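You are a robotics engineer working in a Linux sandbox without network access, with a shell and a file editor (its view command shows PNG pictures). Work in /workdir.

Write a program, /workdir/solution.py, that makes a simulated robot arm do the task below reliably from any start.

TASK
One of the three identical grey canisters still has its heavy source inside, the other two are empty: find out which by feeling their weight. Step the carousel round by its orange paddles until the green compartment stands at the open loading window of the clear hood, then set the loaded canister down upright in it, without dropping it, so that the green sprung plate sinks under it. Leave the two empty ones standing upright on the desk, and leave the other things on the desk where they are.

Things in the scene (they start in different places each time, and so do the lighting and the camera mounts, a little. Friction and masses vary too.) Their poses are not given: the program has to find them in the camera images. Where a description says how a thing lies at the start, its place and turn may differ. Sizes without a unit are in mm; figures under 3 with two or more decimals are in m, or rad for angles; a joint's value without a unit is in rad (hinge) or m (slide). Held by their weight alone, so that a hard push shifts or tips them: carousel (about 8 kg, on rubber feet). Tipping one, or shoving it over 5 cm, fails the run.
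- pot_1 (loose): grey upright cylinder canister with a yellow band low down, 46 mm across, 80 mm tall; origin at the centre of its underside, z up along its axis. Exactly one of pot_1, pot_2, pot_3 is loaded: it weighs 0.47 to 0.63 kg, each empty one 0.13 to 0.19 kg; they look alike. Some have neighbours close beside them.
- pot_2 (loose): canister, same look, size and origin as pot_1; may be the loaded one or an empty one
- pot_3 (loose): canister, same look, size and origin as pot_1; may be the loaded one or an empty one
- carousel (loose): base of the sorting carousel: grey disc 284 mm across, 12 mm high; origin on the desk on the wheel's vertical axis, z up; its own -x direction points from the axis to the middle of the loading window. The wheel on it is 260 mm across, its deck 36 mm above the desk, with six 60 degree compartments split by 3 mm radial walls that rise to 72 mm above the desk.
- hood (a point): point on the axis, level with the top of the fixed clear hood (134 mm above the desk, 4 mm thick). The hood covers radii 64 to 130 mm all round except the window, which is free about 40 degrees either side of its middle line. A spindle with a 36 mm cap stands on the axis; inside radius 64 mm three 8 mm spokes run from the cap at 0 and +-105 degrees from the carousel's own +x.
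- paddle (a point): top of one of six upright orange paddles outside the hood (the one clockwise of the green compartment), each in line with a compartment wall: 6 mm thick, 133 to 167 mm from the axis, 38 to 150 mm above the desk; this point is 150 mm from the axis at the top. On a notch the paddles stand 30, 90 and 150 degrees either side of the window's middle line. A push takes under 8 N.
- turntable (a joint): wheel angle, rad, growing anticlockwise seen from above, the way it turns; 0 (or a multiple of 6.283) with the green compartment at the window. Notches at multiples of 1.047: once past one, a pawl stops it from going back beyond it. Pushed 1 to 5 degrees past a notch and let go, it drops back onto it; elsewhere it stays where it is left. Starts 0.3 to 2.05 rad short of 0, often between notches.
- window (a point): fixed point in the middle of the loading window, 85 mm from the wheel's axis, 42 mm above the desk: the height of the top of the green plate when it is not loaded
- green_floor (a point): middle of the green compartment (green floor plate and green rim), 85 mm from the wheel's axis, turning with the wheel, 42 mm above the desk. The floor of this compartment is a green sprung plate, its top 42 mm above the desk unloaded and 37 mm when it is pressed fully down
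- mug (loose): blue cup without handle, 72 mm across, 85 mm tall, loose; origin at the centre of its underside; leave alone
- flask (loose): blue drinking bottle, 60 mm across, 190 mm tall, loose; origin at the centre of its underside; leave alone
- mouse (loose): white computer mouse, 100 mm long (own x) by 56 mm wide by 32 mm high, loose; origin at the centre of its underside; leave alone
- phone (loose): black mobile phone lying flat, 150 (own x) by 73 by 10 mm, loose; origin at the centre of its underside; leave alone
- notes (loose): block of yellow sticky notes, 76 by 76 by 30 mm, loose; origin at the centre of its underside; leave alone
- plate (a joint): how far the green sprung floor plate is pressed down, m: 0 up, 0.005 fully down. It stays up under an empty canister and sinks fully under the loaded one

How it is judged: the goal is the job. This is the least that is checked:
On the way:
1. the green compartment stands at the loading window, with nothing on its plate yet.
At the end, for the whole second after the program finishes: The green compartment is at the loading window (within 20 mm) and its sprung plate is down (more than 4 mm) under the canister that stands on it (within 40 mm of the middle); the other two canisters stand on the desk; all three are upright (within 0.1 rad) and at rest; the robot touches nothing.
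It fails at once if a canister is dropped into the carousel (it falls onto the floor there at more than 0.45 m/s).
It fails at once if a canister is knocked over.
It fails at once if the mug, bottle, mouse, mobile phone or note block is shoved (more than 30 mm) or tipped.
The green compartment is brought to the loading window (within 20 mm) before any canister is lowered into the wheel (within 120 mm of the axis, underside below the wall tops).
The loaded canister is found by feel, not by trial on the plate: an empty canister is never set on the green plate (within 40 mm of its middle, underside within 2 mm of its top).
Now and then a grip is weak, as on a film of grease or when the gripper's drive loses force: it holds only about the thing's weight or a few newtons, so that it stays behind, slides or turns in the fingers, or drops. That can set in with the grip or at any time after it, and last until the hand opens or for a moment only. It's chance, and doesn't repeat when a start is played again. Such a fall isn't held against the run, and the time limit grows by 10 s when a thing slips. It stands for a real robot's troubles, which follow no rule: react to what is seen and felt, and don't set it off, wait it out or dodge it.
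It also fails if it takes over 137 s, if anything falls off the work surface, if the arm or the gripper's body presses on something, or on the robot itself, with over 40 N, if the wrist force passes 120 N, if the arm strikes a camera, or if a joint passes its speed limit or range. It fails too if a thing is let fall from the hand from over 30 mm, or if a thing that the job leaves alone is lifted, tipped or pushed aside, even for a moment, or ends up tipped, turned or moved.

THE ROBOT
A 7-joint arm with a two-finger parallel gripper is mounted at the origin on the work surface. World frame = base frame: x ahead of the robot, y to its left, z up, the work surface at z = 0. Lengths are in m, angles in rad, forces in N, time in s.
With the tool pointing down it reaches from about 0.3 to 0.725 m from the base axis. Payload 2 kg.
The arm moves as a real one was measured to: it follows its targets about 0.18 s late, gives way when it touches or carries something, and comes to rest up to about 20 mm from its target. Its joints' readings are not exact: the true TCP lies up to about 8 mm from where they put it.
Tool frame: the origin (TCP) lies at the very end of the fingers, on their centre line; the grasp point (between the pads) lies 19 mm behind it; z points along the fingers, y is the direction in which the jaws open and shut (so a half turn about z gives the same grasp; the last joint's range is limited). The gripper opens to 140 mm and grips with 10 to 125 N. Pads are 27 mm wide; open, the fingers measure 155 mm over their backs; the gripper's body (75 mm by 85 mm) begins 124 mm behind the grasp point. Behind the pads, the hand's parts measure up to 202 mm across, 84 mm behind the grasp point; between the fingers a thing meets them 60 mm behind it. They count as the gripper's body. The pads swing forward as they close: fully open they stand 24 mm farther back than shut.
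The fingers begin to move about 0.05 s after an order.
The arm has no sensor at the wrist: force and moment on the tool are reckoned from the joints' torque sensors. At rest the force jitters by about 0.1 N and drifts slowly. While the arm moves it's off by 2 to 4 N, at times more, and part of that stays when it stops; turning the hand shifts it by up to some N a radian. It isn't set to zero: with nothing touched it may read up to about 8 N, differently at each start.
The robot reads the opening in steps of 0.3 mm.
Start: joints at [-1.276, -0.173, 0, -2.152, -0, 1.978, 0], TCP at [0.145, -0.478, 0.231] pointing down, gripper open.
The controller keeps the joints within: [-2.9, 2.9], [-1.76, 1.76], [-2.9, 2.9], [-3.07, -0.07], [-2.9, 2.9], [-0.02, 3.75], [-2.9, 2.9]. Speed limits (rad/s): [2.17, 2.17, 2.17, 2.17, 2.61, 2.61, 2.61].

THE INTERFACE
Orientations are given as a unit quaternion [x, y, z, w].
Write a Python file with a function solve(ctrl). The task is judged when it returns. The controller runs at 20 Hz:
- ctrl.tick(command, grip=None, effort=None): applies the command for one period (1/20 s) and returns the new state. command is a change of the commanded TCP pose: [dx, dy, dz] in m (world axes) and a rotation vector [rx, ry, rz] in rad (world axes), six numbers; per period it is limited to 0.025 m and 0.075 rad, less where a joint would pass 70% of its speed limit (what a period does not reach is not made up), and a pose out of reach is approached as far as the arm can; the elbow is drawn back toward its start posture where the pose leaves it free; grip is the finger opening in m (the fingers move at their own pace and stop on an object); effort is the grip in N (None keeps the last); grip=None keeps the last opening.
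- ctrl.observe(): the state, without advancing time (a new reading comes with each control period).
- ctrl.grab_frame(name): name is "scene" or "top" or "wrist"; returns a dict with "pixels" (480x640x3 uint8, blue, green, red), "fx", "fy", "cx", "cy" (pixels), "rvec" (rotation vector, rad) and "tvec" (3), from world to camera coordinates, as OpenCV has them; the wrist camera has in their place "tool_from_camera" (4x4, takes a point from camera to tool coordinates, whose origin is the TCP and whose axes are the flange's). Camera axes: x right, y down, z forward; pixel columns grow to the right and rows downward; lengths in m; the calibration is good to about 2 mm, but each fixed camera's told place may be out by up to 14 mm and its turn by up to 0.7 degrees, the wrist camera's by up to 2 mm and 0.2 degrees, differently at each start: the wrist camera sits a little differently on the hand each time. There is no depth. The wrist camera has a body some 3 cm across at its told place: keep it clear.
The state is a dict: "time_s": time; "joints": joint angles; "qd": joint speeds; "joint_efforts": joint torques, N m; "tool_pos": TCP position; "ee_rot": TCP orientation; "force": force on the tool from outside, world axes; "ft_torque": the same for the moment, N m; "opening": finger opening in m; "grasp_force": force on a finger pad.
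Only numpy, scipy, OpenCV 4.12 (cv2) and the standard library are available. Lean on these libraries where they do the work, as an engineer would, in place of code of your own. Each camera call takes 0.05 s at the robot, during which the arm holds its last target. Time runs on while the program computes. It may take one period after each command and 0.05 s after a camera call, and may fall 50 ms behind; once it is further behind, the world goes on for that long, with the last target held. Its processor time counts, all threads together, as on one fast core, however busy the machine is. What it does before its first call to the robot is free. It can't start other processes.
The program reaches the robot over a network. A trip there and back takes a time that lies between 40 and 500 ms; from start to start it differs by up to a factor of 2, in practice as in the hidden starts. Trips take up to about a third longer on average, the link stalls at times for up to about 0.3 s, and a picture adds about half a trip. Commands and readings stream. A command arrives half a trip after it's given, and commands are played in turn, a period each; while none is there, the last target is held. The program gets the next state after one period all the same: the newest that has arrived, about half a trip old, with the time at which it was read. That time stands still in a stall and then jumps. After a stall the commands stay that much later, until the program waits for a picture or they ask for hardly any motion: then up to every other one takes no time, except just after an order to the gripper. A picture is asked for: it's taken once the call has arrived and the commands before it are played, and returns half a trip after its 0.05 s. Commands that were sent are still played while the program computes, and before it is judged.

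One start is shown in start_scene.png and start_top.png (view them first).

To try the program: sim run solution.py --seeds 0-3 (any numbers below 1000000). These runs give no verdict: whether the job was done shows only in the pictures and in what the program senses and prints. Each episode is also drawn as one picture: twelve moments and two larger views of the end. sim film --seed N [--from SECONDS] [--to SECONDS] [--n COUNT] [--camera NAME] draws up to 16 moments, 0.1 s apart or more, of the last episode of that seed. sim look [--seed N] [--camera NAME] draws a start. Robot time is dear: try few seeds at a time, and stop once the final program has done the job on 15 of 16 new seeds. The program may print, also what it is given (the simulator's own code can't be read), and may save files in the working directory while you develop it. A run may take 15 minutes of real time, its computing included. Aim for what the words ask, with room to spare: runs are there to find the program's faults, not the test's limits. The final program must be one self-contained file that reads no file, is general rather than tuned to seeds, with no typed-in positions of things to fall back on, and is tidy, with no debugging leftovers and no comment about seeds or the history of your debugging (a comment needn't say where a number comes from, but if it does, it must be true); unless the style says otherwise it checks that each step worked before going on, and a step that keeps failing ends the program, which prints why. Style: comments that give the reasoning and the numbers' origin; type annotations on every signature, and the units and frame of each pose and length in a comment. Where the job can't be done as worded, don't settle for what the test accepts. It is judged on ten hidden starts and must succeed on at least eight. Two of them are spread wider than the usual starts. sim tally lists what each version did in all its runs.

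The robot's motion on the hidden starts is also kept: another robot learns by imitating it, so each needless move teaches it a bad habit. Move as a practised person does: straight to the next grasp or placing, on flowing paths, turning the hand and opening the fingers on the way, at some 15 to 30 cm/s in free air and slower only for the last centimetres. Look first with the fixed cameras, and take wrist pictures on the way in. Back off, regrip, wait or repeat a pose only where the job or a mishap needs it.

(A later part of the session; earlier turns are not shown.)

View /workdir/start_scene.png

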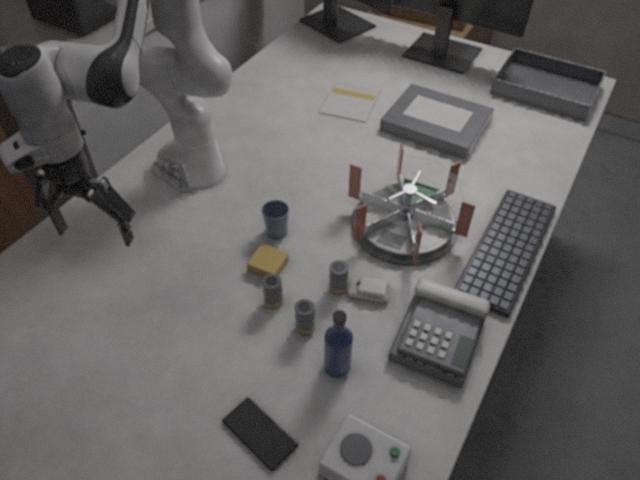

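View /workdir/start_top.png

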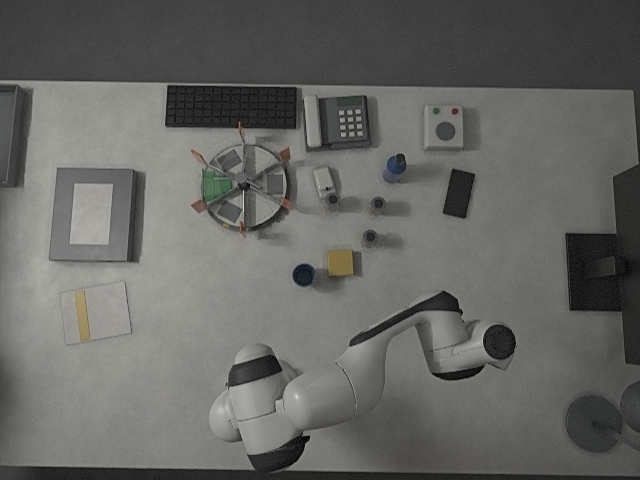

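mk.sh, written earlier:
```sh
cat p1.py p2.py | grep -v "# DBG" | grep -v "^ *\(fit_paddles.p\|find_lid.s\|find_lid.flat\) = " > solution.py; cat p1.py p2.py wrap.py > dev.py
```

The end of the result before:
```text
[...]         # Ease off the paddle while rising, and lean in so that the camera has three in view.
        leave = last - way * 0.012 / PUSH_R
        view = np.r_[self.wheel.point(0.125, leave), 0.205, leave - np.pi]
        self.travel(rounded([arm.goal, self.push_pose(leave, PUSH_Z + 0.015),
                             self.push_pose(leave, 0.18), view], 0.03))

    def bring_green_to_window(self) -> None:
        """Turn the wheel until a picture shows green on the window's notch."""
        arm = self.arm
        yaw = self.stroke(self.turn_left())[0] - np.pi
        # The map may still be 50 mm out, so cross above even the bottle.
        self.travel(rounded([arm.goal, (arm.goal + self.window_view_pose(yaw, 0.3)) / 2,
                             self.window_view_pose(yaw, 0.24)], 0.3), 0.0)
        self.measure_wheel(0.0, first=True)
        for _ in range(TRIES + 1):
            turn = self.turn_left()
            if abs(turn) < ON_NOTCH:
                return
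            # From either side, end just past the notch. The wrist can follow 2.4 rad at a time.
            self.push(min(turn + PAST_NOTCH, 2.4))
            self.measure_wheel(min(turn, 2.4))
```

```bash
cd /workdir && sh mk.sh && wc -l solution.py && awk 'length>115{print FILENAME": "FNR": "length}' solution.py; grep -n DBG solution.py; cat solution.py | head -420
```

```bash
cd /workdir && sed -n 421,760p solution.py
```

```bash
cd /workdir && sed -n '761,$p' solution.py
```

```text
1077 solution.py
solution.py: 489: 118
"""Find the loaded canister by weight and stand it in the carousel's green compartment.

Plan: map the desk with the fixed cameras, push the wheel round until green is at the
window, lift the canisters one by one until one feels heavy, and carry that one in.

Lengths are in m, angles in rad, forces in N. Positions are in the world (robot base)
frame unless a comment says otherwise. A "pose" is [x, y, z, yaw] of the TCP with the
fingers pointing down; yaw is the heading of the tool's x axis.
"""
from __future__ import annotations

import itertools
from dataclasses import dataclass
from typing import Any, Callable, Optional, Sequence

import cv2
import numpy as np
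from scipy.ndimage import grey_opening, map_coordinates, maximum_filter
from scipy.optimize import least_squares
from scipy.spatial.transform import Rotation

Array = np.ndarray

# Sizes from the task description, in m.
CAN_R, CAN_H = 0.023, 0.080
PADDLE_R, PADDLE_TOP, PADDLE_FOOT = 0.150, 0.150, 0.038
PLATE_R, PLATE_DOWN = 0.085, 0.037
STEP = np.pi / 3  # rad from one notch to the next
# Sizes measured in wrist pictures.
LID_R, RIM_R = 0.014, 0.0222  # m, the dark disc on top of a canister and the top's edge
MARK_R, MARK_Z = 0.135, 0.013  # m, the two yellow marks on the carousel's base
MARK_ANGLE = 0.22  # rad, each mark's offset from the window's middle line
# Blue parts as (height, radius) rings, in m.
MUG_SHAPE = ((0.0, 0.031), (0.085, 0.036))
BOTTLE_SHAPE = ((0.0, 0.030), (0.125, 0.030), (0.160, 0.013))


class Failure(Exception):
    """A step that cannot be made to work; the text says why."""


def wrap(angle: Any) -> Any:
    """The angle (rad) brought within half a turn of zero."""
    return (angle + np.pi) % (2 * np.pi) - np.pi


def unit(angle: Any) -> Array:
    """Horizontal unit vector(s) with the given heading (rad)."""
    return np.stack([np.cos(angle), np.sin(angle)], axis=-1)


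def heading(vector: Array) -> Any:
    """Heading (rad) of the horizontal part of a vector or of an array of them."""
    return np.arctan2(vector[..., 1], vector[..., 0])


def at_height(xy: Array, z: float) -> Array:
    """World points (m) above the desk positions xy."""
    return np.concatenate([xy, np.full(xy.shape[:-1] + (1,), z)], axis=-1)


# ---------------------------------------------------------------- vision


def paddle_mask(orange: Array) -> Array:
    """Mask of the paddles, from a map of how orange each pixel is.

    Their tops measure well over 0.15, but glare can bring a side below 0.1, so faint
    orange counts where it joins strong orange. A third of the nearby peak marks the edge.
    """
    faint = orange > np.maximum(0.05, cv2.dilate(orange, np.ones((3, 3))) / 3)
    _, parts = cv2.connectedComponents(faint.astype(np.uint8))
    return (np.isin(parts, np.unique(parts[orange > 0.15])) & faint).astype(np.uint8)


class View:
    """One picture, with its camera's pose in the world and maps of its colours."""

    def __init__(self, frame: dict, state: Optional[dict] = None) -> None:
        """A wrist frame needs the state the arm was in when it was taken."""
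        self.focal = np.array([frame["fx"], frame["fy"]])  # px
        self.middle = np.array([frame["cx"], frame["cy"]])  # px
        # rotation: world from camera axes; origin: the camera's place, m.
        if state is None:
            self.rotation = cv2.Rodrigues(np.asarray(frame["rvec"], float))[0].T
            self.origin = -self.rotation @ np.ravel(frame["tvec"])
            self.clear_rows = len(frame["pixels"])
        else:
            tool = Rotation.from_quat(state["ee_rot"]).as_matrix()
            mount = np.asarray(frame["tool_from_camera"])
            self.rotation = tool @ mount[:3, :3]
            self.origin = state["tool_pos"] + tool @ mount[:3, 3]
            self.clear_rows = 255  # the fingers reach into the picture below this row
        # The grey desk fills most of every picture, so its colour shows the light's tint.
        pixels = frame["pixels"].astype(np.float32)
        sample = pixels[::8, ::8].reshape(-1, 3)
        level = sample.sum(axis=1)
        desk = np.median(sample[level >= np.median(level)], axis=0)
        pixels /= desk
        self.grey = cv2.cvtColor(pixels, cv2.COLOR_BGR2GRAY)  # the lit desk is about 1
        b, g, r = cv2.split(cv2.GaussianBlur(pixels, (0, 0), 0.7))
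        # Dividing by brightness removes shading; the 0.15 damps the noise of dark pixels.
        scale = 1 / ((b + g + r) / 3 + 0.15)
        self.orange = paddle_mask((r - g - 0.3 * np.maximum(g - b, 0)) * scale)
        self.yellow = (np.minimum(r, g) - b - 0.6 * np.abs(r - g)) * scale
        self.green = (g - np.maximum(r, b)) * scale
        self.blue = (b - r) * scale

    def project(self, points: Array) -> Array:
        """Pixels of world points (m)."""
        local = (points - self.origin) @ self.rotation
        return local[..., :2] / local[..., 2:] * self.focal + self.middle

    def locate(self, pixels: Array, z: float) -> Array:
        """World xy (m) of pixels that show something at height z."""
        rays = at_height((pixels - self.middle) / self.focal, 1.0) @ self.rotation.T
        return self.origin[:2] + rays[..., :2] * (z - self.origin[2]) / rays[..., 2:]

    def sample(self, image: Array, points: Array, outside: float = 0.0) -> Array:
        """Values of one of the maps at world points (m)."""
        px = self.project(points)
        return map_coordinates(image, [px[..., 1], px[..., 0]], order=1, cval=outside)

    def shift(self, offset: Array) -> None:
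        """Correct the camera's told place by a horizontal offset (m)."""
        self.origin = self.origin + np.r_[offset, 0.0]


def desk_grid(cell: float) -> Array:
    """World xy (m) of a grid over the part of the desk in front of the arm."""
    return np.stack(np.meshgrid(np.arange(0.1, 0.95, cell), np.arange(-0.8, 0.8, cell),
                                indexing="ij"), axis=-1)


@dataclass
class Carousel:
    axis: Array  # world xy, m
    green: float  # world heading of the green compartment's middle, rad
    window: float = 0.0  # world heading of the window's middle line, rad

    def point(self, radius: float, angle: Any) -> Array:
        """World xy (m) at a distance from the axis, along a world heading."""
        return self.axis + radius * unit(angle)

    def paddles(self) -> Array:
        """World headings of the six paddles, rad."""
        return self.green + STEP * (np.arange(6) + 0.5)

    def corners(self) -> Array:
        """World corners (m) of the six paddles, shape (6, 8, 3), less 1 mm for rounded edges."""
        box = np.array(list(itertools.product(
            (0.134, 0.166), (-0.002, 0.002), (PADDLE_FOOT + 0.001, PADDLE_TOP - 0.001))))
        turns = Rotation.from_euler("z", self.paddles()).as_matrix()
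        return box @ turns.transpose(0, 2, 1) + np.r_[self.axis, 0.0]


def fit_paddles(view: View, guess: Carousel, reach: float) -> Optional[Carousel]:
    """Fit the wheel to the outlines of its paddles, from a guess up to `reach` m off."""
    contours, _ = cv2.findContours(view.orange, cv2.RETR_EXTERNAL, cv2.CHAIN_APPROX_NONE)
    contours = [c[:, 0] for c in contours if len(c) >= 12]
    if not contours:
        return None
    edge = np.vstack(contours).astype(float)
    edge = edge[(edge > 2).all(axis=1) & (edge < np.array(view.grey.shape[::-1]) - 3).all(axis=1)]
    edge = edge[::max(1, len(edge) // 400)]
    px_size = np.linalg.norm(view.origin - np.r_[guess.axis, 0.1]) / view.focal[0]  # m

    def corners(p: Array) -> Array:
        # p[3] is the error of the camera's height, which scales the picture.
        return view.project(Carousel(p[:2], p[2]).corners() + [0.0, 0.0, p[3]])

    def distances(p: Array, hulls: list, points: Array) -> Array:
        """Signed distance (px) of each point from the nearest paddle's outline."""
        found = []
        for c, hull in zip(corners(p), hulls):
            side = c[np.roll(hull, -1)] - c[hull]
            normal = side[:, ::-1] * [1, -1] / (np.linalg.norm(side, axis=1)[:, None] + 1e-9)
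            found.append((points @ normal.T - (c[hull] * normal).sum(axis=1)).max(axis=1))
        return np.min(found, axis=0) - p[4]  # p[4]: how far the colour bleeds, px

    p = np.r_[guess.axis, guess.green, 0.0, 0.0]
    for gate in (reach / px_size + 3, 0.3 * reach / px_size + 2, 2.5):
        hulls = [cv2.convexHull(c.astype(np.float32), returnPoints=False).ravel() for c in corners(p)]
        points = edge[np.abs(distances(p, hulls, edge)) < gate]
        if len(points) < 40:
            return None
        p = least_squares(lambda q: np.r_[distances(q, hulls, points), q[3] / 0.004, q[4]], p,
                          loss="soft_l1", f_scale=gate / 4, max_nfev=8,
                          x_scale=[px_size, px_size, px_size / PADDLE_R, 4 * px_size, 1]).x
    miss = np.abs(distances(p, hulls, edge))
    if np.sum(miss < 2.5) < 0.5 * np.sum(miss < 15):
        return None
    return Carousel(p[:2], p[2], guess.window)


def find_carousel(view: View, guess: Optional[Carousel] = None) -> Optional[Carousel]:
    """Find the wheel as orange uprights on a hexagon; given a guess, only look near that.

    Without a guess the green floor settles which compartment is which. With one, the
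    wheel is taken not to have turned since.
    """
    cell = 0.005  # m
    grid = desk_grid(cell)
    mask = cv2.GaussianBlur(view.orange.astype(np.float32), (0, 0), 1.5)
    upright = np.mean([view.sample(mask, at_height(grid, z)) for z in (0.05, 0.08, 0.11, 0.14)], axis=0)
    if guess is None:
        greens, allowed = np.linspace(0, STEP, 20, endpoint=False), 1.0
    else:
        # The top camera's 14 mm and 0.7 degrees come to under 50 mm on the desk.
        greens, allowed = [guess.green], np.linalg.norm(grid - guess.axis, axis=-1) < 0.055
    best = (0.0, Carousel(grid[0, 0], 0.0))
    for green in greens:
        shifts = np.round(PADDLE_R * unit(green + STEP * (np.arange(6) + 0.5)) / cell).astype(int)
        score = allowed * sum(np.roll(upright, -shift, axis=(0, 1)) for shift in shifts)
        if score.max() > best[0]:
            best = (score.max(), Carousel(grid.reshape(-1, 2)[score.argmax()], green))
    wheel = fit_paddles(view, best[1], 0.012)
    if wheel is not None and guess is None:
        middles = wheel.green + STEP * np.arange(6)
        patch = np.stack([wheel.point(r, middles + a) for r in (0.07, 0.085, 0.1) for a in (-0.2, 0, 0.2)])
        wheel.green = middles[view.sample(view.green, at_height(patch, 0.042)).mean(axis=0).argmax()]
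    return wheel


def find_turned_wheel(view: View, guess: Carousel) -> Optional[Carousel]:
    """Find the wheel's angle after a push, its axis being known."""
    greens = guess.green + np.radians(np.arange(-30, 30))
    spots = guess.point(PADDLE_R, greens[:, None] + STEP * (np.arange(6) + 0.5))
    mask = cv2.GaussianBlur(view.orange.astype(np.float32), (0, 0), 3)
    score = sum(view.sample(mask, at_height(spots, z)).sum(axis=1) for z in (0.05, 0.08, 0.11, 0.14))
    return fit_paddles(view, Carousel(guess.axis, greens[score.argmax()]), 0.01)


HEADINGS = np.radians(np.arange(0.0, 360.0, 0.25))


def window_votes(view: View, wheel: Carousel) -> Array:
    """Evidence for each of HEADINGS being the window's, from the two yellow marks.

    Yellow where a mark should be counts for it and bare base against it. A place hidden
    by a paddle, the wheel or the fingers, or out of the picture, counts neither way.
    """
    ring = at_height(np.stack([wheel.point(MARK_R + d, HEADINGS) for d in (-0.002, 0.0, 0.002)]), MARK_Z)
    hidden = np.zeros(view.grey.shape, np.float32)
    for c in view.project(wheel.corners()):
        cv2.fillConvexPoly(hidden, cv2.convexHull(np.round(c).astype(np.int32)), 1.0)
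    deck = view.project(at_height(wheel.point(0.129, HEADINGS[::20]), 0.036))
    cv2.fillConvexPoly(hidden, np.round(deck).astype(np.int32), 1.0)
    hidden[view.clear_rows:] = 1.0
    seen = 1 - view.sample(cv2.dilate(hidden, np.ones((3, 3))), ring, 1.0)
    yellow = np.maximum(view.sample(view.yellow, ring), -0.04)
    yellow -= grey_opening(yellow, (1, 72), mode="wrap")  # keeps only spots under 18 degrees long
    vote = (seen * (np.clip(yellow / 0.12, 0, 1) - 0.3)).mean(axis=0)
    # A mark spans about 0.12 rad; tapered weights put the peak on its middle.
    offsets = np.arange(-16, 17)
    weights = np.hanning(len(offsets)) / np.hanning(len(offsets)).sum()
    vote = sum(w * np.roll(vote, o) for w, o in zip(weights, offsets))
    half = int(round(MARK_ANGLE / HEADINGS[1]))
    return np.roll(vote, half) + np.roll(vote, -half)


def lid_likeness(top: View, grid: Array) -> Array:
    """How much each place of a desk grid (m) looks like a lid from above, 0 to 1.

    A lid shows as a sharp round step in brightness or, in glare, just as a dark circle.
    Only what a smooth dip, such as a shadow, cannot explain is matched against those two.
    """
    flat = np.log(top.sample(top.grey, at_height(grid, CAN_H), 1.0) + 0.05)
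    local = grid[:27, :27] - grid[13, 13]
    radius = np.linalg.norm(local, axis=-1)
    inside = radius < 0.0195
    past_edge = (radius[inside] - LID_R) / 0.0015
    basis, triangle = np.linalg.qr(np.c_[np.ones(inside.sum()), local[inside], radius[inside] ** 2,
                                         np.tanh(past_edge), -np.exp(-past_edge ** 2 / 2)])
    parts = []
    for column in (basis * np.sign(np.diag(triangle))).T:
        kernel = np.zeros(radius.shape, np.float32)
        kernel[inside] = column
        parts.append(cv2.filter2D(flat, -1, kernel))
    *smooth, step, circle = parts
    detail = cv2.filter2D(flat ** 2, -1, inside.astype(np.float32)) - sum(p ** 2 for p in smooth)
    noise = 0.02 ** 2 * inside.sum()
    return np.hypot(np.maximum(step, -0.6 * step), np.maximum(circle, 0)) / np.sqrt(np.maximum(detail, 0) + noise)


def band_strength(view: View, spots: Array, play: float) -> Array:
    """How much yellower than its surroundings the band of a canister at each spot (m) would be.

    The best value within `play` m counts, to allow for the two cameras' disagreement.
    """
    nudges = play * np.vstack([[0, 0]] + [k * unit(np.arange(12) * np.pi / 6) for k in (0.5, 1)])
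    arcs = unit(heading(view.origin[:2] - spots)[:, None, None] + np.linspace(-0.9, 0.9, 7))
    places = spots[:, None, None] + nudges[:, None]
    band, wall, desk = (view.sample(view.yellow, at_height(places + r * arcs, z)).mean(axis=2)
                        for r, z in ((CAN_R, 0.012), (CAN_R, 0.055), (CAN_R + 0.018, 0.0)))
    return (band - np.maximum(wall, desk)).max(axis=1)


def find_canisters(top: View, scene: View, wheel: Carousel) -> list[Array]:
    """World xy (m) of likely canisters, the most likely first."""
    grid = desk_grid(0.0015)
    grid = grid[grid[:, 0, 0] < 0.8]
    likeness = lid_likeness(top, grid)
    peaks = (likeness == maximum_filter(likeness, 15)) & (likeness > 0.2)
    spots, likeness = grid[peaks], likeness[peaks]
    around = unit(np.arange(16) * np.pi / 8)
    lid, ring, beyond = (top.sample(top.grey, at_height(spots[:, None] + r * around, CAN_H), 1.0)
                         for r in (0.010, 0.0175, 0.045))
    tint = top.sample(top.blue, at_height(spots[:, None] + 0.018 * around, CAN_H)).mean(axis=1)
    darker = 1 - np.percentile(ring, 80, axis=1) / (np.percentile(beyond, 70, axis=1) + 0.01)
    uneven = (ring.std(axis=1) + lid.std(axis=1)) / (ring.mean(axis=1) + 0.05)
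    # A true one is also an even grey, darker than the desk, and shows its band unless hidden.
    score = (likeness + 3 * np.minimum(darker, 0.15) - 1.5 * np.maximum(uneven - 0.15, 0)
             - 2 * np.maximum(np.abs(tint) - 0.1, 0) + 4 * np.clip(band_strength(top, spots, 0.002), 0, 0.04)
             + 2 * np.clip(band_strength(scene, spots, 0.015), 0, 0.08))
    score[(np.linalg.norm(spots - wheel.axis, axis=1) < 0.155) | (np.linalg.norm(spots, axis=1) > 0.78)] = 0
    found: list[Array] = []
    for i in np.argsort(-score)[:np.sum(score > 0.65)]:
        if all(np.linalg.norm(spots[i] - other) > 2 * CAN_R for other in found):
            found.append(spots[i])
    return found


def outline(view: View, xy: Array, shape: tuple) -> Array:
    """Mask of an upright round thing, given as (height, radius) rings, standing at xy (m)."""
    around = unit(np.linspace(0, 2 * np.pi, 24, endpoint=False))
    px = view.project(np.vstack([at_height(xy + r * around, z) for z, r in shape]))
    mask = np.zeros(view.grey.shape, np.uint8)
    cv2.fillConvexPoly(mask, cv2.convexHull(np.round(px * 16).astype(np.int32)), 1, shift=4)
    return mask


def match_outline(view: View, xy: Array, shape: tuple, play: int) -> tuple[float, Array]:
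    """Slide an outline up to `play` px over the blue near xy; the best score and its world xy (m)."""
    mask = outline(view, xy, shape)
    x, y, w, h = cv2.boundingRect(mask)
    if w == 0:
        return 0.0, xy
    border = 4  # px
    pad = border + play
    # Saturating early keeps a blue washed out by glare from counting as a hole.
    blue = np.pad(np.clip((view.blue - 0.02) / 0.12, 0, 1), pad, mode="edge")[y:y + h + 2 * pad, x:x + w + 2 * pad]
    template = np.pad(mask[y:y + h, x:x + w], border).astype(np.float32)
    score = (cv2.matchTemplate(blue, template, cv2.TM_CCOEFF_NORMED)
             + 0.3 * cv2.matchTemplate(blue, template, cv2.TM_CCORR) / template.sum())
    _, best, _, place = cv2.minMaxLoc(score)
    z = shape[-1][0] / 2
    return best, view.locate(view.project(np.r_[xy, z]) + place - play, z)


def find_mug_and_bottle(top: View, scene: View) -> tuple[Array, Array]:
    """World xy (m) of the two blue things; the side view tells the tall one from the short."""
    blue = cv2.GaussianBlur(np.clip(top.blue, 0, 0.3), (0, 0), 5)
    rows, columns = np.nonzero((blue == maximum_filter(blue, 17)) & (blue > 0.03))
    spots = top.locate(np.c_[columns, rows], 0.06)[np.argsort(-blue[rows, columns])]
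    spots = spots[(np.linalg.norm(spots, axis=1) < 0.9) & (spots[:, 0] > 0)][:10]
    mugs, bottles = [], []
    for xy, (shape, fits) in itertools.product(spots, ((MUG_SHAPE, mugs), (BOTTLE_SHAPE, bottles))):
        score, place = match_outline(top, xy, shape, 8)
        fits.append((score + match_outline(scene, place, shape, 14)[0], place))
    pairs = [(a[0] + b[0], a[1], b[1]) for a in mugs for b in bottles if np.linalg.norm(a[1] - b[1]) > 0.06]
    if not pairs:
        raise Failure("the mug and the bottle were not both found, so no path is known to be clear")
    return max(pairs, key=lambda pair: pair[0])[1:]


def find_lid(view: View, guess: Array, reach: float, drop: float = 0.0,
             not_at: Sequence[Array] = ()) -> Optional[Array]:
    """World centre (m) of a canister's top in a wrist picture.

    It is sought within `reach` m of the guess and up to `drop` m below it, as two
    concentric circles, the lid's edge and the rim. Glare can make the lid lighter than
    the ring, so only the edges' direction counts. Their size gives the distance.
    """
    cell = 0.0007  # m
    n = int((reach + 0.03) / cell)
    span = np.arange(-n, n + 1) * cell
    grid = guess[:2] + np.stack(np.meshgrid(span, span, indexing="ij"), axis=-1)
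    flat = np.log(cv2.GaussianBlur(view.sample(view.grey, at_height(grid, guess[2])), (0, 0), 1.0) + 0.1)
    gx, gy = np.gradient(flat)
    power = gx ** 2 + gy ** 2 + 0.012 ** 2  # the floor keeps pixel noise from voting
    along, across = (gx ** 2 - gy ** 2) / power, 2 * gx * gy / power
    local = grid[n - 38:n + 39, n - 38:n + 39] - guess[:2]
    radius, angle = np.linalg.norm(local, axis=-1), heading(local)
    distance = view.origin[2] - guess[2]
    allowed = np.linalg.norm(grid - guess[:2], axis=-1) < reach
    for xy in not_at:
        allowed &= np.linalg.norm(grid - xy, axis=-1) > CAN_R
    best = (0.0, guess[:2], 1.0)
    for lower in np.arange(-0.008, drop + 0.009, 0.008):
        scale = distance / (distance + lower)
        rings = [np.exp(-((radius - r * scale) / cell) ** 2) for r in (LID_R, RIM_R)]
        kernel = sum(ring / ring.sum() for ring in rings) / 2
        score = (cv2.filter2D(along, -1, kernel * np.cos(2 * angle))
                 + cv2.filter2D(across, -1, kernel * np.sin(2 * angle)))
        score *= allowed
        if score.max() > best[0]:
            best = (score.max(), grid.reshape(-1, 2)[score.argmax()], scale)
    likeness, centre, scale = best
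    if likeness < 0.42:  # true ones score 0.55 or more, clutter up to 0.35
        return None
    # Refine on the steepest point of each ray across either circle.
    rays = unit(np.linspace(0, 2 * np.pi, 60, endpoint=False))
    steps = np.linspace(-0.0015, 0.0015, 21)
    edges, radii, weights = [], [], []
    for r in (LID_R, RIM_R):
        lines = centre + rays[:, None] * (r * scale + steps)[:, None]
        index = (lines - grid[0, 0]) / cell
        slope = np.abs(sum(map_coordinates(g, [index[..., 0], index[..., 1]], order=3) * rays[:, k:k + 1]
                           for k, g in enumerate((gx, gy))))
        edges.append(lines[np.arange(len(rays)), slope.argmax(axis=1)])
        radii.append(np.full(len(rays), r))
        # The rim is faceted and partly lost against the wall, so it counts for less.
        weights.append(np.clip(slope.max(axis=1) / 0.03, 0, 1) * (1.0 if r == LID_R else 0.4))
    edge, true_radius, weight = np.vstack(edges), np.concatenate(radii), np.concatenate(weights)
    fit = least_squares(lambda p: weight * (np.linalg.norm(edge - p[:2], axis=1) - p[2] * true_radius),
                        np.r_[centre, scale], loss="cauchy", f_scale=0.0002, x_scale=[1, 1, 50]).x
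    return view.origin + (np.r_[fit[:2], guess[2]] - view.origin) / fit[2]
```

```text
# ---------------------------------------------------------------- paths

GRIP_Z = 0.046  # m, TCP above a canister's underside: over the mouse, the notes and the walls
OPEN = 0.074  # m, 14 mm of play on each side of a canister
YAW_LEVER = 0.22  # m of path that a turn of 1 rad counts as; keeps the wrist under 1.3 rad/s
MARGIN = 0.03  # m, clearance beyond which an obstacle no longer matters


def clearance(poses: Array, opening: float, loaded: bool, posts: Array) -> Array:
    """Gap (m) between the hand and the nearest post, for each pose.

    Posts are upright cylinders, rows of [x, y, radius, height] in m. The hand is a stack
    of boxes, rows of [underside above the TCP, half x, half y] in the tool frame, in m:
    pads, linkage (31 mm outside the opening, as at 202 against 140), body, camera and wrist.
    """
    boxes = [(0.0, 0.014, opening / 2 + 0.009), (0.05, 0.02, max(opening / 2 + 0.033, 0.068)),
             (0.14, 0.04, 0.045), (0.2, 0.09, 0.06)]
    if loaded:
        boxes.append((-GRIP_Z - 0.015, CAN_R, CAN_R))  # 15 mm spare in case it slides
    low, half_x, half_y = np.array(boxes).T[:, :, None, None]
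    dx, dy = (posts[:, k] - poses[:, k, None] for k in range(2))
    c, s = np.cos(poses[:, 3, None]), np.sin(poses[:, 3, None])
    side = np.hypot(np.maximum(np.abs(c * dx + s * dy) - half_x, 0),
                    np.maximum(np.abs(c * dy - s * dx) - half_y, 0)) - posts[:, 2]
    over = poses[:, 2, None] + low - posts[:, 3]
    gap = np.where((side > 0) & (over > 0), np.hypot(side, over), np.maximum(side, over))
    return gap.min(axis=(0, 2))


def lengths(path: Array) -> Array:
    """Distance (m) along a path of poses, turning included."""
    return np.r_[0.0, np.cumsum(np.linalg.norm(np.diff(path, axis=0) * [1, 1, 1, YAW_LEVER], axis=1))]


def resample(path: Array, at: Array) -> Array:
    """The poses at the given distances (m) along a path."""
    along = lengths(path)
    return np.column_stack([np.interp(at, along, column) for column in path.T])


def rounded(corners: list, blend: float = 0.07) -> Array:
    """A path through poses, each inner corner cut by a curve up to `blend` m long each way."""
    points = np.array(corners, float)
    points = points[np.r_[True, np.diff(lengths(points)) > 1e-5]]
    legs = np.diff(lengths(points))
    t = np.linspace(0, 1, 13)[:, None]
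    path = [points[:1]]
    for i in range(1, len(points) - 1):
        # The first and the last leg have one corner only, so it may use most of them.
        before = min(blend / legs[i - 1], 0.9 if i == 1 else 0.5)
        after = min(blend / legs[i], 0.9 if i == len(points) - 2 else 0.5)
        path.append(points[i] + (1 - t) ** 2 * before * (points[i - 1] - points[i])
                    + t ** 2 * after * (points[i + 1] - points[i]))
    return np.vstack(path + [points[-1:]])


def route(start: Array, goal: Array, opening: float, loaded: bool, posts: Array,
          floor: float, gate: Optional[Array] = None) -> Array:
    """The shortest of a family of arcs (up, across, down) that keeps clear of the posts.

    It crosses with the TCP at least `floor` m up, through the world xy `gate` (m) if that
    helps, and comes straight down at the end. With a load low arcs are preferred, as a
    canister that slips then has less far to fall.
    """
    lowest = max(floor, goal[2] + 0.03)
    vias = [(0.5, 0.0)] + list(itertools.product((0.25, 0.5, 0.75), (-0.14, -0.08, -0.04, 0.04, 0.08, 0.14)))
    tails = [[goal[:2]]] + ([] if gate is None else [[gate, goal[:2]]])
    options = []
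    for z, (share, offset), tail in itertools.product(np.arange(lowest, max(lowest + 0.01, 0.28), 0.03), vias, tails):
        rise = np.r_[start[:2], max(z, start[2]), start[3]]
        ahead = [np.r_[xy, z, goal[3]] for xy in tail]
        across = ahead[0] - rise
        via = rise + share * across + np.r_[offset * unit(heading(across) + np.pi / 2), 0, 0]
        corners = [start, rise] + ([via] if offset else []) + ahead + [goal]
        options.append((lengths(np.array(corners))[-1] + loaded * 2 * (z - lowest), corners))
    # What is tight at either end anyway is not held against a route.
    ends = np.minimum(clearance(np.array([start, goal]), opening, loaded, posts) - 0.002, MARGIN)
    best, best_cost = np.array([start, goal]), np.inf
    for length, corners in sorted(options, key=lambda option: option[0]):
        if length > best_cost:
            break
        path = rounded(corners)
        at = np.linspace(0, lengths(path)[-1], 60)
        poses = resample(path, at)
        from_ends = np.linalg.norm(poses[:, None, :2] - [start[:2], goal[:2]], axis=2)
        wanted = np.minimum((ends + 0.5 * from_ends).min(axis=1), MARGIN)
        lack = (wanted - clearance(poses, opening, loaded, posts)).max()
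        # Stay within the arm's reach, which shrinks with height.
        reach = np.linalg.norm(poses[:, :2], axis=1)
        stretch = max(min(0.31, reach[0], reach[-1]) - reach.min(),
                      (reach - np.minimum(0.81 - 0.5 * poses[:, 2], max(0.7, reach[0], reach[-1]))).max())
        cost = length + 20 * max(lack, 0) + 10 * max(stretch, 0)
        if cost < best_cost:
            best, best_cost = path, cost
    return best


# ---------------------------------------------------------------- arm

DT = 0.05  # s, one control period
LAG = 0.18  # s, how late the arm follows
SETTLE = 6  # periods after a move until the hand is within about 2 mm of rest
SPEED, ACCELERATION = 0.27, 0.7  # m/s and m/s^2 in free air
# Joint friction leaves the hand off its target, to one side after rising and to the other
# after sinking. Measured half-differences: outwards (m), upwards (m), pitch (rad).
STICTION = (0.0027, -0.0023, 0.012)
BUMP = 20.0  # N; well above the error that moving and turning the hand put into the force
JOLT = 40.0  # N; the same limit for moves that make or leave a contact on purpose
GRIP_FORCE = 50.0  # N, about eight times the loaded canister's weight
# Which of x, y, z and yaw are being trimmed. Against a contact the trim would wind up.
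FREE, SIDEWAYS, FROZEN = np.ones(4), np.array([1.0, 1.0, 0.0, 1.0]), np.zeros(4)


def timed(path: Array, speed: float, slow_start: float, slow_end: float) -> Array:
    """One pose per period along a path, at 5 cm/s over its first and last so many m."""
    total = lengths(path)[-1]
    at = np.linspace(0, total, max(int(total / 0.002), 4))
    step = max(at[1], 1e-6)
    poses = resample(path, at)
    bend = np.linalg.norm(np.gradient(np.gradient(poses[:, :3], step, axis=0), step, axis=0), axis=1)
    limit = np.minimum(speed, np.sqrt(ACCELERATION / (np.convolve(bend, np.ones(3) / 3, "same") + 1e-6)))
    limit = np.where((at < slow_start) | (at > total - slow_end), np.minimum(limit, 0.05), limit)
    limit[[0, -1]] = 0.0
    # No faster anywhere than allows braking to every other point's limit.
    v = np.sqrt((limit ** 2 + 2 * ACCELERATION * np.abs(at[:, None] - at)).min(axis=1))
    times = np.r_[0.0, np.cumsum(2 * step / (v[1:] + v[:-1]))]
    progress = np.interp(np.arange(-1, times[-1] / DT + 3) * DT, times, at)
    return resample(path, np.convolve(progress, np.ones(3) / 3, "valid"))


def load_change(sag: float, pull: float) -> float:
    """Load (N) put on the hand, from the growth of its sag (m) and of the downward force (N).

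    The force alone is too rough: friction leaves it some 1.3 N off after a move. The sag
    repeats to about 0.5 mm and so counts for more. It was measured at about 10 mm under a
    loaded canister and 3 mm under an empty one, which makes 1.75 mm per N.
    """
    return 0.8 * sag / 0.00175 + 0.2 * pull


class Arm:
    """Follows paths of poses, and trims out the arm's sag and friction as it goes."""

    def __init__(self, ctrl: Any) -> None:
        self.ctrl = ctrl
        self.state = ctrl.observe()
        self.goal = self.pose()  # the pose asked for just now
        self.sent = self.goal.copy()  # the sum of all commands, as a pose
        self.sent_turn = Rotation.from_euler("z", self.goal[3])
        self.error = np.zeros(4)  # estimate of where the arm rests, less its target
        self.trim = np.zeros(4)  # the same, smoothed, as taken off the commands
        self.rising = 0.0  # 1 after moving up, -1 after moving down
        self.expected = [self.goal.copy()]  # where a merely late arm would be, per period
        self.delay = 8  # periods for a network round trip; timed at each picture
        self.readings = [self.state]

    def pose(self) -> Array:
        """The latest reading as a pose, its yaw within half a turn of the arm's heading."""
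        position = self.state["tool_pos"]
        yaw = heading(Rotation.from_quat(self.state["ee_rot"]).apply([1, 0, 0]))
        return np.r_[position, heading(position) + wrap(yaw - heading(position))]

    def tick(self, goal: Array, grip: Optional[float] = None, adapt: Array = FREE) -> None:
        """One period towards a pose."""
        self.rising = float(np.clip(self.rising + np.clip((goal[2] - self.goal[2]) / 0.001, -0.7, 0.7), -1, 1))
        self.goal = np.array(goal, float)
        self.trim += 0.35 * (self.error - self.trim)
        outward = unit(heading(goal))
        target = self.goal - self.trim
        sent = target - self.rising * np.r_[STICTION[0] * outward, STICTION[1], 0.0]
        turn = (Rotation.from_rotvec(self.rising * STICTION[2] * np.array([-outward[1], outward[0], 0.0]))
                * Rotation.from_euler("z", sent[3]))
        command = np.r_[(sent - self.sent)[:3], (turn * self.sent_turn.inv()).as_rotvec()]
        self.sent, self.sent_turn = sent, turn
        self.state = self.ctrl.tick(command, grip, None if grip is None else GRIP_FORCE)
        self.readings.append(self.state)
        self.expected.append(self.expected[-1] + (target - self.expected[-1]) * DT / (LAG + DT))
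        if adapt.any():
            # The reading is a round trip old, give or take a stall. Comparing it with the
            # nearest pose expected about then keeps that doubt out of the estimate.
            then = np.array(self.expected[-self.delay - 8:][:11])
            then = resample(then, np.linspace(0, lengths(then)[-1], 120))
            miss = self.pose() - self.error - then
            miss = miss[np.linalg.norm(miss * [1, 1, 1, YAW_LEVER], axis=1).argmin()]
            limit = np.array([0.03, 0.03, 0.03, 0.06])
            self.error = np.clip(self.error + 0.15 * adapt * np.clip(miss, -limit / 5, limit / 5), -limit, limit)

    def hold(self, periods: int, grip: Optional[float] = None, adapt: Array = FROZEN) -> None:
        """Keep the present target, optionally ordering a finger opening `grip` (m)."""
        for _ in range(periods):
            self.tick(self.goal, grip, adapt)

    def catch_up(self) -> None:
        """Hold until the readings show the end of the last move."""
        self.hold(self.delay + 4)
        for _ in range(12):
            if np.abs(self.state["qd"][[1, 3, 5]]).max() < 0.02:
                break
            self.hold(1)

    def force(self, periods: int = 3) -> Array:
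        """Mean force (N, world axes) over the last readings."""
        return np.mean([s["force"] for s in self.readings[-periods:]], axis=0)

    def sag(self, reading: dict) -> float:
        """How far (m) a reading lies below the present target, friction allowed for."""
        return float(self.goal[2] - self.trim[2] - reading["tool_pos"][2])

    def follow(self, path: Array, grip: Optional[float] = None, speed: float = SPEED,
               slow_start: float = 0.0, slow_end: float = 0.0, adapt: Array = FREE,
               bump: float = BUMP, stop: Optional[Callable[[], bool]] = None) -> bool:
        """Run along a path (see `timed`); False if `stop` or a force of `bump` N cut it short."""
        before = self.force()
        for goal in timed(path, speed, slow_start, slow_end):
            self.tick(goal, grip, adapt)
            if np.linalg.norm(self.force(2) - before) > bump:
                # The commands have run ahead of the hand: take them back to where it is.
                self.retrace(self.pose())
                self.catch_up()
                return False
            if stop is not None and stop():
                return False
        return True

    def retrace(self, pose: Array) -> None:
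        """Take the target back to a pose as fast as the controller allows."""
        path = np.array([self.goal, pose])
        periods = int(lengths(path)[-1] / 0.014) + 1
        for goal in np.linspace(path[0], path[1], periods + 1)[1:]:
            self.tick(goal, adapt=FROZEN)

    def picture(self, name: str, settle: int = 0, adapt: Array = FROZEN) -> View:
        """A picture, after `settle` periods in which the arm's lag runs out."""
        self.hold(settle, adapt=adapt)
        asked = self.state["time_s"]
        frame = self.ctrl.grab_frame(name)
        self.state = self.ctrl.observe()
        self.readings.append(self.state)
        # The call takes one and a half round trips and a period; a stall only lengthens it.
        trip = (self.state["time_s"] - asked - DT) / 1.5
        self.delay = int(np.clip(round(trip / DT), 1, self.delay + 2))
        self.expected = [self.goal - self.trim]
        self.error += adapt * (self.pose() - self.expected[0] - self.error)
        return View(frame, self.state if name == "wrist" else None)


# ---------------------------------------------------------------- the job

PUSH_R, PUSH_Z = 0.159, 0.122  # m: fingers 15 mm outside the hood, 28 mm down the paddle
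PUSH_BACK = 0.012  # m from the TCP to the middle of the pushed paddle, as felt at the notches
PUSH_LEAD = 0.005  # m ordered beyond the end, as the arm gives way under the notch's resistance
PAST_NOTCH = np.radians(2.5)  # within the 1 to 5 degrees from which the wheel drops back
ON_NOTCH = np.radians(3.5)  # 5 mm at the plate; the pictures are good to about 2 degrees
HEAVY = 3.2  # N, midway between the heaviest empty (1.9) and the lightest loaded (4.6)
LIFT = 0.022  # m; clear of the desk, yet harmless if the grip fails
EMPTY = (0.7, 2.7)  # N, an empty one's 1.3 to 1.9 with the error of weighing
SHUT = 0.03  # m, the opening ordered to grip a canister
RELEASE = 0.066  # m; 10 mm a side keeps the fingers well inside the window's edges
TRIES = 3


@dataclass
class Canister:
    xy: Array  # world, m
    top: float = CAN_H  # m, world height of its top as the wrist camera judges it
    weight: Optional[float] = None  # N
    lifts: int = 0
    handled: bool = False  # once gripped, it may have left the place the top camera saw it at


class Job:
    """The map of the desk, and the steps of the task."""

    def __init__(self, ctrl: Any) -> None:
        """Map the desk with the fixed cameras."""
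        self.arm = Arm(ctrl)
        self.top, scene = self.arm.picture("top"), self.arm.picture("scene")
        wheel, from_side = find_carousel(self.top), find_carousel(scene)
        if wheel is None:
            raise Failure("the carousel was not found in the top picture")
        if from_side is not None:
            scene.shift(wheel.axis - from_side.axis)
        self.wheel = wheel
        self.votes = 0.5 * window_votes(self.top, wheel)  # half weight: the marks are 5 px long
        # The wheel starts 0.3 to 2.05 rad short; allow 0.2 rad more either way.
        self.votes -= np.clip(np.abs(wrap(HEADINGS - wheel.green - 1.175)) - 1.075, 0, 0.5)
        wheel.window = HEADINGS[self.votes.argmax()]
        self.mug, self.bottle = find_mug_and_bottle(self.top, scene)
        found = [Canister(xy) for xy in find_canisters(self.top, scene, wheel)
                 if min(np.linalg.norm(xy - self.mug), np.linalg.norm(xy - self.bottle)) > 0.05]
        self.canisters, self.spares = found[:3], found[3:]

    def shift_map(self, offset: Array) -> None:
        """Move what the top camera placed by its error (m), as the wrist camera shows it."""
        self.top.shift(offset)
        self.mug, self.bottle = self.mug + offset, self.bottle + offset
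        for canister in self.canisters + self.spares:
            if not canister.handled:
                canister.xy = canister.xy + offset

    def posts(self, but: Optional[Canister] = None) -> Array:
        """The tall things on the desk as cylinders: rows of world [x, y, radius, height], m."""
        wheel = self.wheel
        rows = [(self.bottle, 0.030, 0.15), (self.bottle, 0.016, 0.19), (self.mug, 0.036, 0.085),
                (wheel.axis, 0.13, 0.072), (wheel.axis, 0.018, 0.142)]
        rows += [(c.xy, CAN_R, CAN_H) for c in self.canisters if c is not but]
        rows += [(wheel.point(r, a), 0.009, PADDLE_TOP) for r in (0.142, 0.158) for a in wheel.paddles()]
        rows += [(wheel.point(0.097, wheel.window + a), 0.033, 0.134)
                 for a in np.radians(np.linspace(60, 300, 11))]
        return np.array([[*xy, radius, height] for xy, radius, height in rows])

    def travel(self, path: Array, grip: Optional[float] = None, **how: Any) -> None:
        """Follow a path on which nothing should be met."""
        if not self.arm.follow(path, grip, **how):
            raise Failure("the hand met something unseen on its way")

    # ------------------------------------------------------------ turning the wheel

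    def turn_left(self) -> float:
        """Turn (rad) that brings green to the window; the pawl allows going back under a step."""
        return float((self.wheel.window - self.wheel.green + 0.9) % (2 * np.pi) - 0.9)

    def push_pose(self, angle: float, z: float = PUSH_Z) -> Array:
        """Pose on the paddles' circle at a world heading, the backs of the fingers along it."""
        return np.r_[self.wheel.point(PUSH_R, angle), z, angle - np.pi]

    def stroke(self, turn: float) -> tuple[float, float]:
        """World headings (rad) at which the fingers begin and end a push of `turn` rad."""
        back = np.sign(turn) * PUSH_BACK / PUSH_R
        best, best_cost = (0.0, 0.0), np.inf
        for paddle in self.wheel.paddles() % (2 * np.pi):
            # Begin 20 mm behind the paddle.
            first, last = paddle - back - np.sign(turn) * 0.02 / PUSH_R, paddle + turn - back
            poses = np.array([self.push_pose(a) for a in np.linspace(first, last, 12)])
            reach = np.linalg.norm(poses[:, :2], axis=1)
            lack = MARGIN - clearance(poses, 0.0, False, self.posts()[:3]).min()
            twist = np.abs(poses[:, 3] - heading(poses)).max()
            cost = (abs(wrap((first + last) / 2 - self.wheel.window)) + 100 * max(lack, 0)
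                    + 50 * max(0.33 - reach.min(), reach.max() - 0.69, 0) + 10 * max(twist - 2.4, 0))
            if cost < best_cost:
```

```text
                best, best_cost = (first, last), cost
        return best

    def window_view_pose(self, yaw: float, z: float) -> Array:
        """Pose with the camera, which rides 67 mm behind the TCP, over the window's marks."""
        return np.r_[self.wheel.point(0.12, self.wheel.window) + 0.06 * unit(yaw), z, yaw]

    def measure_wheel(self, expected_turn: float, first: bool = False) -> None:
        """Update the wheel, due to have turned by so many rad, and the window from a wrist picture."""
        arm = self.arm
        guess = Carousel(self.wheel.axis, self.wheel.green + expected_turn)
        for attempt in range(TRIES):
            if attempt:  # glare and what the fingers hide both change with the viewpoint
                self.travel(np.array([arm.goal, arm.goal + np.r_[0.025 * unit(arm.goal[3]), 0.02, 0.0]]))
            view = arm.picture("wrist", SETTLE, adapt=FREE)
            seen = find_carousel(view, guess) if first else find_turned_wheel(view, guess)
            if seen is not None:
                break
        else:
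            raise Failure("the carousel's paddles were not found in the wrist pictures")
        if first:
            self.shift_map(seen.axis - guess.axis)
            self.votes = np.roll(self.votes, int(round((seen.green - guess.green) / HEADINGS[1])))
        self.votes = self.votes + window_votes(view, seen)
        if self.votes.max() < 0.2:  # one mark seen clearly gives 0.4 or more
            raise Failure("the marks that show where the window is were not seen")
        seen.window = HEADINGS[self.votes.argmax()]
        self.wheel = seen
        print(f"turn left to the window: {np.degrees(self.turn_left()):.1f} degrees")

    def push(self, turn: float) -> None:
        """Push a paddle round with the shut fingers, then rise to look at the window."""
        arm = self.arm
        first, last = self.stroke(turn)
        way = np.sign(turn)
        above = self.push_pose(first, PADDLE_TOP + 0.045)
        end = last + (turn > 0) * PUSH_LEAD / PUSH_R
        arc = [self.push_pose(a) for a in np.linspace(first, end, int(abs(end - first) / 0.1) + 2)]
        path = np.vstack([rounded([arm.goal, above, arc[0]], 0.04)[:-1],
                          rounded([self.push_pose(first, PUSH_Z + 0.015)] + arc, 0.01)])
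        self.travel(path, 0.0, speed=0.18, slow_end=0.025, bump=JOLT)
        for _ in range(TRIES):
            arm.catch_up()
            short = wrap(last - heading(arm.pose()[:2] - self.wheel.axis))
            if way * short < PAST_NOTCH + np.radians(0.5):
                break
            # The notch resists more than was allowed for.
            end += 0.8 * short
            self.travel(np.array([arm.goal, self.push_pose(end)]), speed=0.05, adapt=FROZEN)
        # Ease off the paddle while rising, and lean in so that the camera has three in view.
        leave = last - way * 0.012 / PUSH_R
        view = np.r_[self.wheel.point(0.125, leave), 0.205, leave - np.pi]
        self.travel(rounded([arm.goal, self.push_pose(leave, PUSH_Z + 0.015),
                             self.push_pose(leave, 0.18), view], 0.03))

    def bring_green_to_window(self) -> None:
        """Turn the wheel until a picture shows green on the window's notch."""
        arm = self.arm
        yaw = self.stroke(self.turn_left())[0] - np.pi
        # The map may still be 50 mm out, so cross above even the bottle.
        self.travel(rounded([arm.goal, (arm.goal + self.window_view_pose(yaw, 0.3)) / 2,
                             self.window_view_pose(yaw, 0.24)], 0.3), 0.0)
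        self.measure_wheel(0.0, first=True)
        for _ in range(TRIES + 1):
            turn = self.turn_left()
            if abs(turn) < ON_NOTCH:
                return
            # From either side, end just past the notch. The wrist can follow 2.4 rad at a time.
            self.push(min(turn + PAST_NOTCH, 2.4))
            self.measure_wheel(min(turn, 2.4))
        if abs(self.turn_left()) > 2 * ON_NOTCH:
            raise Failure("the green compartment could not be brought to the window")

    # ------------------------------------------------------------ weighing

    def grasp_yaw(self, canister: Canister, blocked: list[float]) -> float:
        """Hand heading (rad) with the most room and the least turning, away from blocked ones."""
        yaws = heading(canister.xy) + np.radians(np.arange(-130, 131, 5))
        poses = np.c_[np.tile(np.r_[canister.xy, GRIP_Z], (len(yaws), 1)), yaws]
        lack = np.maximum(MARGIN - clearance(poses, OPEN, False, self.posts(canister)), 0)
        # Things not on the map: the share of the fingers' landing places that differs from
        # the desk by more than a shadow does.
        along, beside = unit(yaws)[:, None], unit(yaws + np.pi / 2)[:, None]
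        feet = np.concatenate([canister.xy + a * along + b * beside for a in (-0.018, 0, 0.018)
                               for b in (-0.06, -0.05, -0.04, 0.04, 0.05, 0.06)], axis=1)
        grey = self.top.sample(self.top.grey, at_height(feet, 0.04), 1.0)
        contrast = np.abs(np.log(grey / np.percentile(grey, 65) + 0.01))
        clutter = np.clip((contrast - 0.35) / 0.3, 0, 1).mean(axis=1)
        turning = np.abs(yaws - self.arm.goal[3]) + 0.4 * np.abs(yaws - wrap(self.wheel.window - np.pi))
        shunned = sum(np.cos(yaws - yaw) ** 4 for yaw in blocked)
        return float(yaws[(200 * lack + 6 * clutter + 4 * shunned + turning).argmin()])

    def sight(self, canister: Canister, look: Array, doubt: float) -> Optional[Array]:
        """Go to the pose `look`; the canister's world xy (m), if within `doubt` m of its mapped place."""
        arm = self.arm
        straight_up = np.linalg.norm((look - arm.goal)[[0, 1, 3]] * [1, 1, YAW_LEVER]) < 0.02
        self.travel(np.array([arm.goal, look]) if straight_up
                    else route(arm.goal, look, OPEN, False, self.posts(), floor=0.13), OPEN)
        view = arm.picture("wrist", SETTLE, adapt=FREE)
        others = [c.xy for c in self.canisters if c is not canister]
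        lid = find_lid(view, np.r_[canister.xy, CAN_H], doubt, not_at=others)
        if lid is None or abs(lid[2] - CAN_H) > 0.02:
            return None
        canister.top = float(lid[2])
        # The known height places it better than its apparent size does.
        return view.locate(view.project(lid), CAN_H)

    def reach_for(self, canister: Canister) -> bool:
        """Bring the open fingers down round a canister; False if there is none."""
        arm = self.arm
        blocked: list[float] = []
        for _ in range(TRIES):
            yaw = self.grasp_yaw(canister, blocked)
            # Look from as low as the map's remaining error allows beside the tall things.
            looks = np.array([np.r_[canister.xy, z, yaw] for z in np.arange(0.12, 0.23, 0.015)])
            roomy = clearance(looks, OPEN, False, self.posts(canister)) > 0.018
            look = looks[roomy.argmax() if roomy.any() else -1]
            xy = self.sight(canister, look, 0.03)
            if xy is None:
                xy = self.sight(canister, look + [0, 0, 0.05, 0], 0.05)
            if xy is None:
                return False
            if not canister.handled:
                self.shift_map(xy - canister.xy)
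            canister.xy, canister.handled = xy, True
            # A top that looks high means that the hand is lower than its joints say.
            z = GRIP_Z + np.clip(0.7 * (canister.top - CAN_H), 0.0, 0.006)
            path = rounded([arm.goal, np.r_[xy, CAN_H + 0.015, yaw], np.r_[xy, z, yaw]], 0.02)
            if arm.follow(path, speed=0.15, slow_end=0.01, adapt=SIDEWAYS):
                arm.hold(3, adapt=SIDEWAYS)
                return True
            blocked.append(yaw)
        raise Failure("the fingers keep meeting something on the way down to a canister")

    def holding(self) -> bool:
        """Whether a canister is between the pads."""
        return abs(self.arm.state["opening"] - 2 * CAN_R) < 0.008

    def hang(self, view: View) -> Optional[Array]:
        """Offset (m, world axes) of the held canister's underside from the TCP, if it is seen."""
        hand = self.arm.pose()[:3]
        lid = find_lid(view, hand + [0, 0, CAN_H - GRIP_Z], 0.025, drop=0.035)
        return None if lid is None else lid - hand - [0, 0, CAN_H]

    def weigh(self, canister: Canister) -> tuple[float, float]:
        """Grip a canister and lift it a little; its weight (N) and how far it slid (m)."""
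        arm = self.arm
        # Readings come a round trip late, so the way down shows at this index.
        closed = len(arm.readings) + arm.delay
        arm.hold(8, SHUT)
        self.travel(np.array([arm.goal, arm.goal + [0, 0, LIFT, 0]]), speed=0.05, adapt=FROZEN, bump=JOLT)
        arm.hold(arm.delay + 2)
        hang = self.hang(arm.picture("wrist"))
        lowest = min(arm.readings[closed - 2:closed + 8], key=lambda s: s["tool_pos"][2])
        sag = arm.sag(arm.state) - (arm.sag(lowest) - LIFT)
        before = [s["force"][2] for s in arm.readings[closed - 20:closed]]
        after = [s["force"][2] for s in arm.readings[-8:]]
        # With an empty hand the force reads 1.7 N lower after rising than while sinking.
        weight = load_change(sag, np.mean(before) - np.mean(after) - 1.7)
        slid = 0.0 if hang is None else canister.top - CAN_H - lowest["tool_pos"][2] - hang[2]
        return weight, max(float(slid), 0.0)

    def put_back(self, slid: float) -> None:
        """Set the lifted canister, which hangs `slid` m low, down where it stood and let go."""
        arm = self.arm
        down = arm.goal - [0, 0, max(LIFT + 0.002 - slid, 0.004), 0]
        if self.holding():
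            arm.follow(np.array([arm.goal, down]), speed=0.06, adapt=FROZEN)
            arm.hold(4)
        arm.hold(4, OPEN)

    def next_canister(self) -> Canister:
        """The one known to be heavy, else the nearest one not yet weighed."""
        for canister in self.canisters:
            if canister.weight is not None and canister.weight > HEAVY:
                return canister
        if all(c.weight is not None for c in self.canisters):
            print("none felt heavy; weighing them again")
            for canister in self.canisters:
                canister.weight = None
        waiting = [c for c in self.canisters if c.weight is None]
        if not waiting:
            raise Failure("no canister was found")
        return min(waiting, key=lambda c: np.linalg.norm(c.xy - self.arm.goal[:2]))

    def pick_loaded(self) -> Canister:
        """Lift canisters until one is heavy, and keep hold of that one."""
        for _ in range(3 * TRIES):
            canister = self.next_canister()
            if not self.reach_for(canister):
                if canister.handled:
                    raise Failure("a canister is no longer where it was set down")
                print("no canister here after all")
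                self.canisters = [c for c in self.canisters if c is not canister] + self.spares[:1]
                self.spares = self.spares[1:]
                continue
            weight, slid = self.weigh(canister)
            canister.lifts += 1
            # One that stays on the desk in a weak grip reads too light, so the grip must be sound.
            if not self.holding() or slid > 0.01 or self.arm.state["grasp_force"] < 0.85 * GRIP_FORCE:
                print("the canister slipped; gripping it afresh")
            elif canister.lifts == 1 and not (EMPTY[0] < weight < EMPTY[1] or weight > HEAVY + 0.6):
                print(f"{weight:.1f} N is neither empty nor loaded; weighing it again")
            else:
                print(f"this canister weighs {weight:.1f} N")
                canister.weight = weight
                if weight > HEAVY:
                    return canister
            self.put_back(slid if slid > 0.005 else 0.0)
        raise Failure("no canister was felt to be the loaded one")

    # ------------------------------------------------------------ loading

    def seat(self) -> Array:
        """World xy (m) for the canister: 3 mm inside the plate's middle, away from the rim."""
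        return self.wheel.point(PLATE_R - 0.003, self.wheel.green)

    def carry(self, canister: Canister) -> bool:
        """Take the held canister to above the plate; False if it was lost on the way."""
        over = np.r_[self.seat(), 0.135, wrap(self.wheel.green - np.pi)]
        gate = self.wheel.point(0.21, self.wheel.window)
        path = route(self.arm.goal, over, 2 * CAN_R, True, self.posts(canister), floor=0.17, gate=gate)
        if not self.arm.follow(path, stop=lambda: not self.holding()) and self.holding():
            raise Failure("the canister met something unseen on its way")
        return self.holding()

    def set_down(self) -> bool:
        """Lower the canister until the plate bears it, and let go; False if it was lost first."""
        arm = self.arm
        for _ in range(TRIES):
            view = arm.picture("wrist", SETTLE, adapt=FREE)
            if not self.holding():
                return False
            self.wheel = fit_paddles(view, self.wheel, 0.008) or self.wheel
            hang = self.hang(view)
            hang = np.array([0, 0, -GRIP_Z]) if hang is None else hang
            start, carrying, sag = arm.goal, arm.force(10)[2], arm.sag(arm.state)
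            xy, rest = self.seat() - hang[:2], PLATE_DOWN - hang[2]
            # Aim 11 mm low: the arm springs up by about 10 mm as the plate takes the weight.
            path = rounded([start, np.r_[xy, start[2] - 0.02, start[3]], np.r_[xy, rest - 0.011, start[3]]], 0.02)
            for _ in range(4):
                arm.follow(path, speed=0.12, slow_end=0.025, adapt=SIDEWAYS, stop=lambda: not self.holding())
                arm.catch_up()
                relief = -load_change(arm.sag(arm.state) - sag, carrying - arm.force()[2])
                borne = relief > HEAVY + 0.5
                if borne or not self.holding():
                    break
                path = np.array([arm.goal, arm.goal - [0, 0, 0.005, 0]])
            if not self.holding():
                return False
            if borne and arm.pose()[2] > rest + 0.012:
                # Stopped high: it has either slid in the fingers or come down on a wall.
                hang = self.hang(arm.picture("wrist"))
                borne = hang is not None and arm.pose()[2] + hang[2] < PLATE_DOWN + 0.015
            if borne:
                arm.hold(5, RELEASE)
                return True
            self.travel(np.array([arm.goal, start]), bump=JOLT)
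        raise Failure("the canister does not come to rest on the plate")

    def stands_on_plate(self) -> bool:
        """Draw the fingers up out of the window and look for the canister's top there."""
        arm = self.arm
        z, yaw = max(arm.goal[2], 0.175), arm.goal[3]
        self.travel(rounded([arm.goal, np.r_[arm.goal[:2], z, yaw], np.r_[self.seat(), z, yaw]], 0.02),
                    RELEASE, slow_start=0.003, bump=JOLT)
        top = np.r_[self.seat(), PLATE_DOWN + CAN_H]
        lid = find_lid(arm.picture("wrist", SETTLE), top, 0.03)
        return lid is not None and abs(lid[2] - top[2]) < 0.015

    def fall_place(self) -> Array:
        """World xy (m) where a canister that has just left the fingers should have landed."""
        readings = self.arm.readings
        last = max(i for i, s in enumerate(readings)
                   if abs(s["opening"] - 2 * CAN_R) < 0.004 and s["grasp_force"] > 1)
        now, before = readings[last], readings[last - 3]
        velocity = (now["tool_pos"] - before["tool_pos"]) / max(now["time_s"] - before["time_s"], DT)
        fall_time = np.sqrt(2 * max(now["tool_pos"][2] - CAN_H, 0.0) / 9.81)
        return (now["tool_pos"] + velocity * fall_time)[:2]

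    def find_dropped(self, canister: Canister) -> None:
        """Map the loaded canister afresh, searching round the place where it fell."""
        yaw = self.arm.goal[3]
        # The fingers hide what lies beyond them, so stand off; the second look sees farther.
        for ahead in (0.04, 0.12):
            xy = canister.xy + ahead * unit(yaw)
            xy = unit(heading(xy)) * np.clip(np.linalg.norm(xy), 0.32, 0.69)
            found = self.sight(canister, np.r_[xy, 0.225, yaw], 0.11)
            if found is not None:
                canister.xy = found
                return
        raise Failure("the loaded canister is not on the plate, nor standing on the desk where it fell")

    def load(self) -> None:
        """Find the loaded canister and stand it on the plate, fetching it again if it slips out."""
        for _ in range(TRIES + 1):
            canister = self.pick_loaded()
            if self.carry(canister) and self.set_down():
                canister.xy = self.seat()
            else:
                print("the canister slipped out of the fingers")
                canister.xy = self.fall_place()
            if np.linalg.norm(canister.xy - self.seat()) < 0.06 and self.stands_on_plate():
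                print("the loaded canister stands on the green plate")
                return
            self.find_dropped(canister)
        raise Failure("the loaded canister keeps slipping")


def solve(ctrl: Any) -> None:
    """Do the task; a step that keeps failing ends the program with its reason."""
    try:
        job = Job(ctrl)
        job.bring_green_to_window()
        job.load()
    except Failure as reason:
        print(f"Stopped: {reason}.")
```

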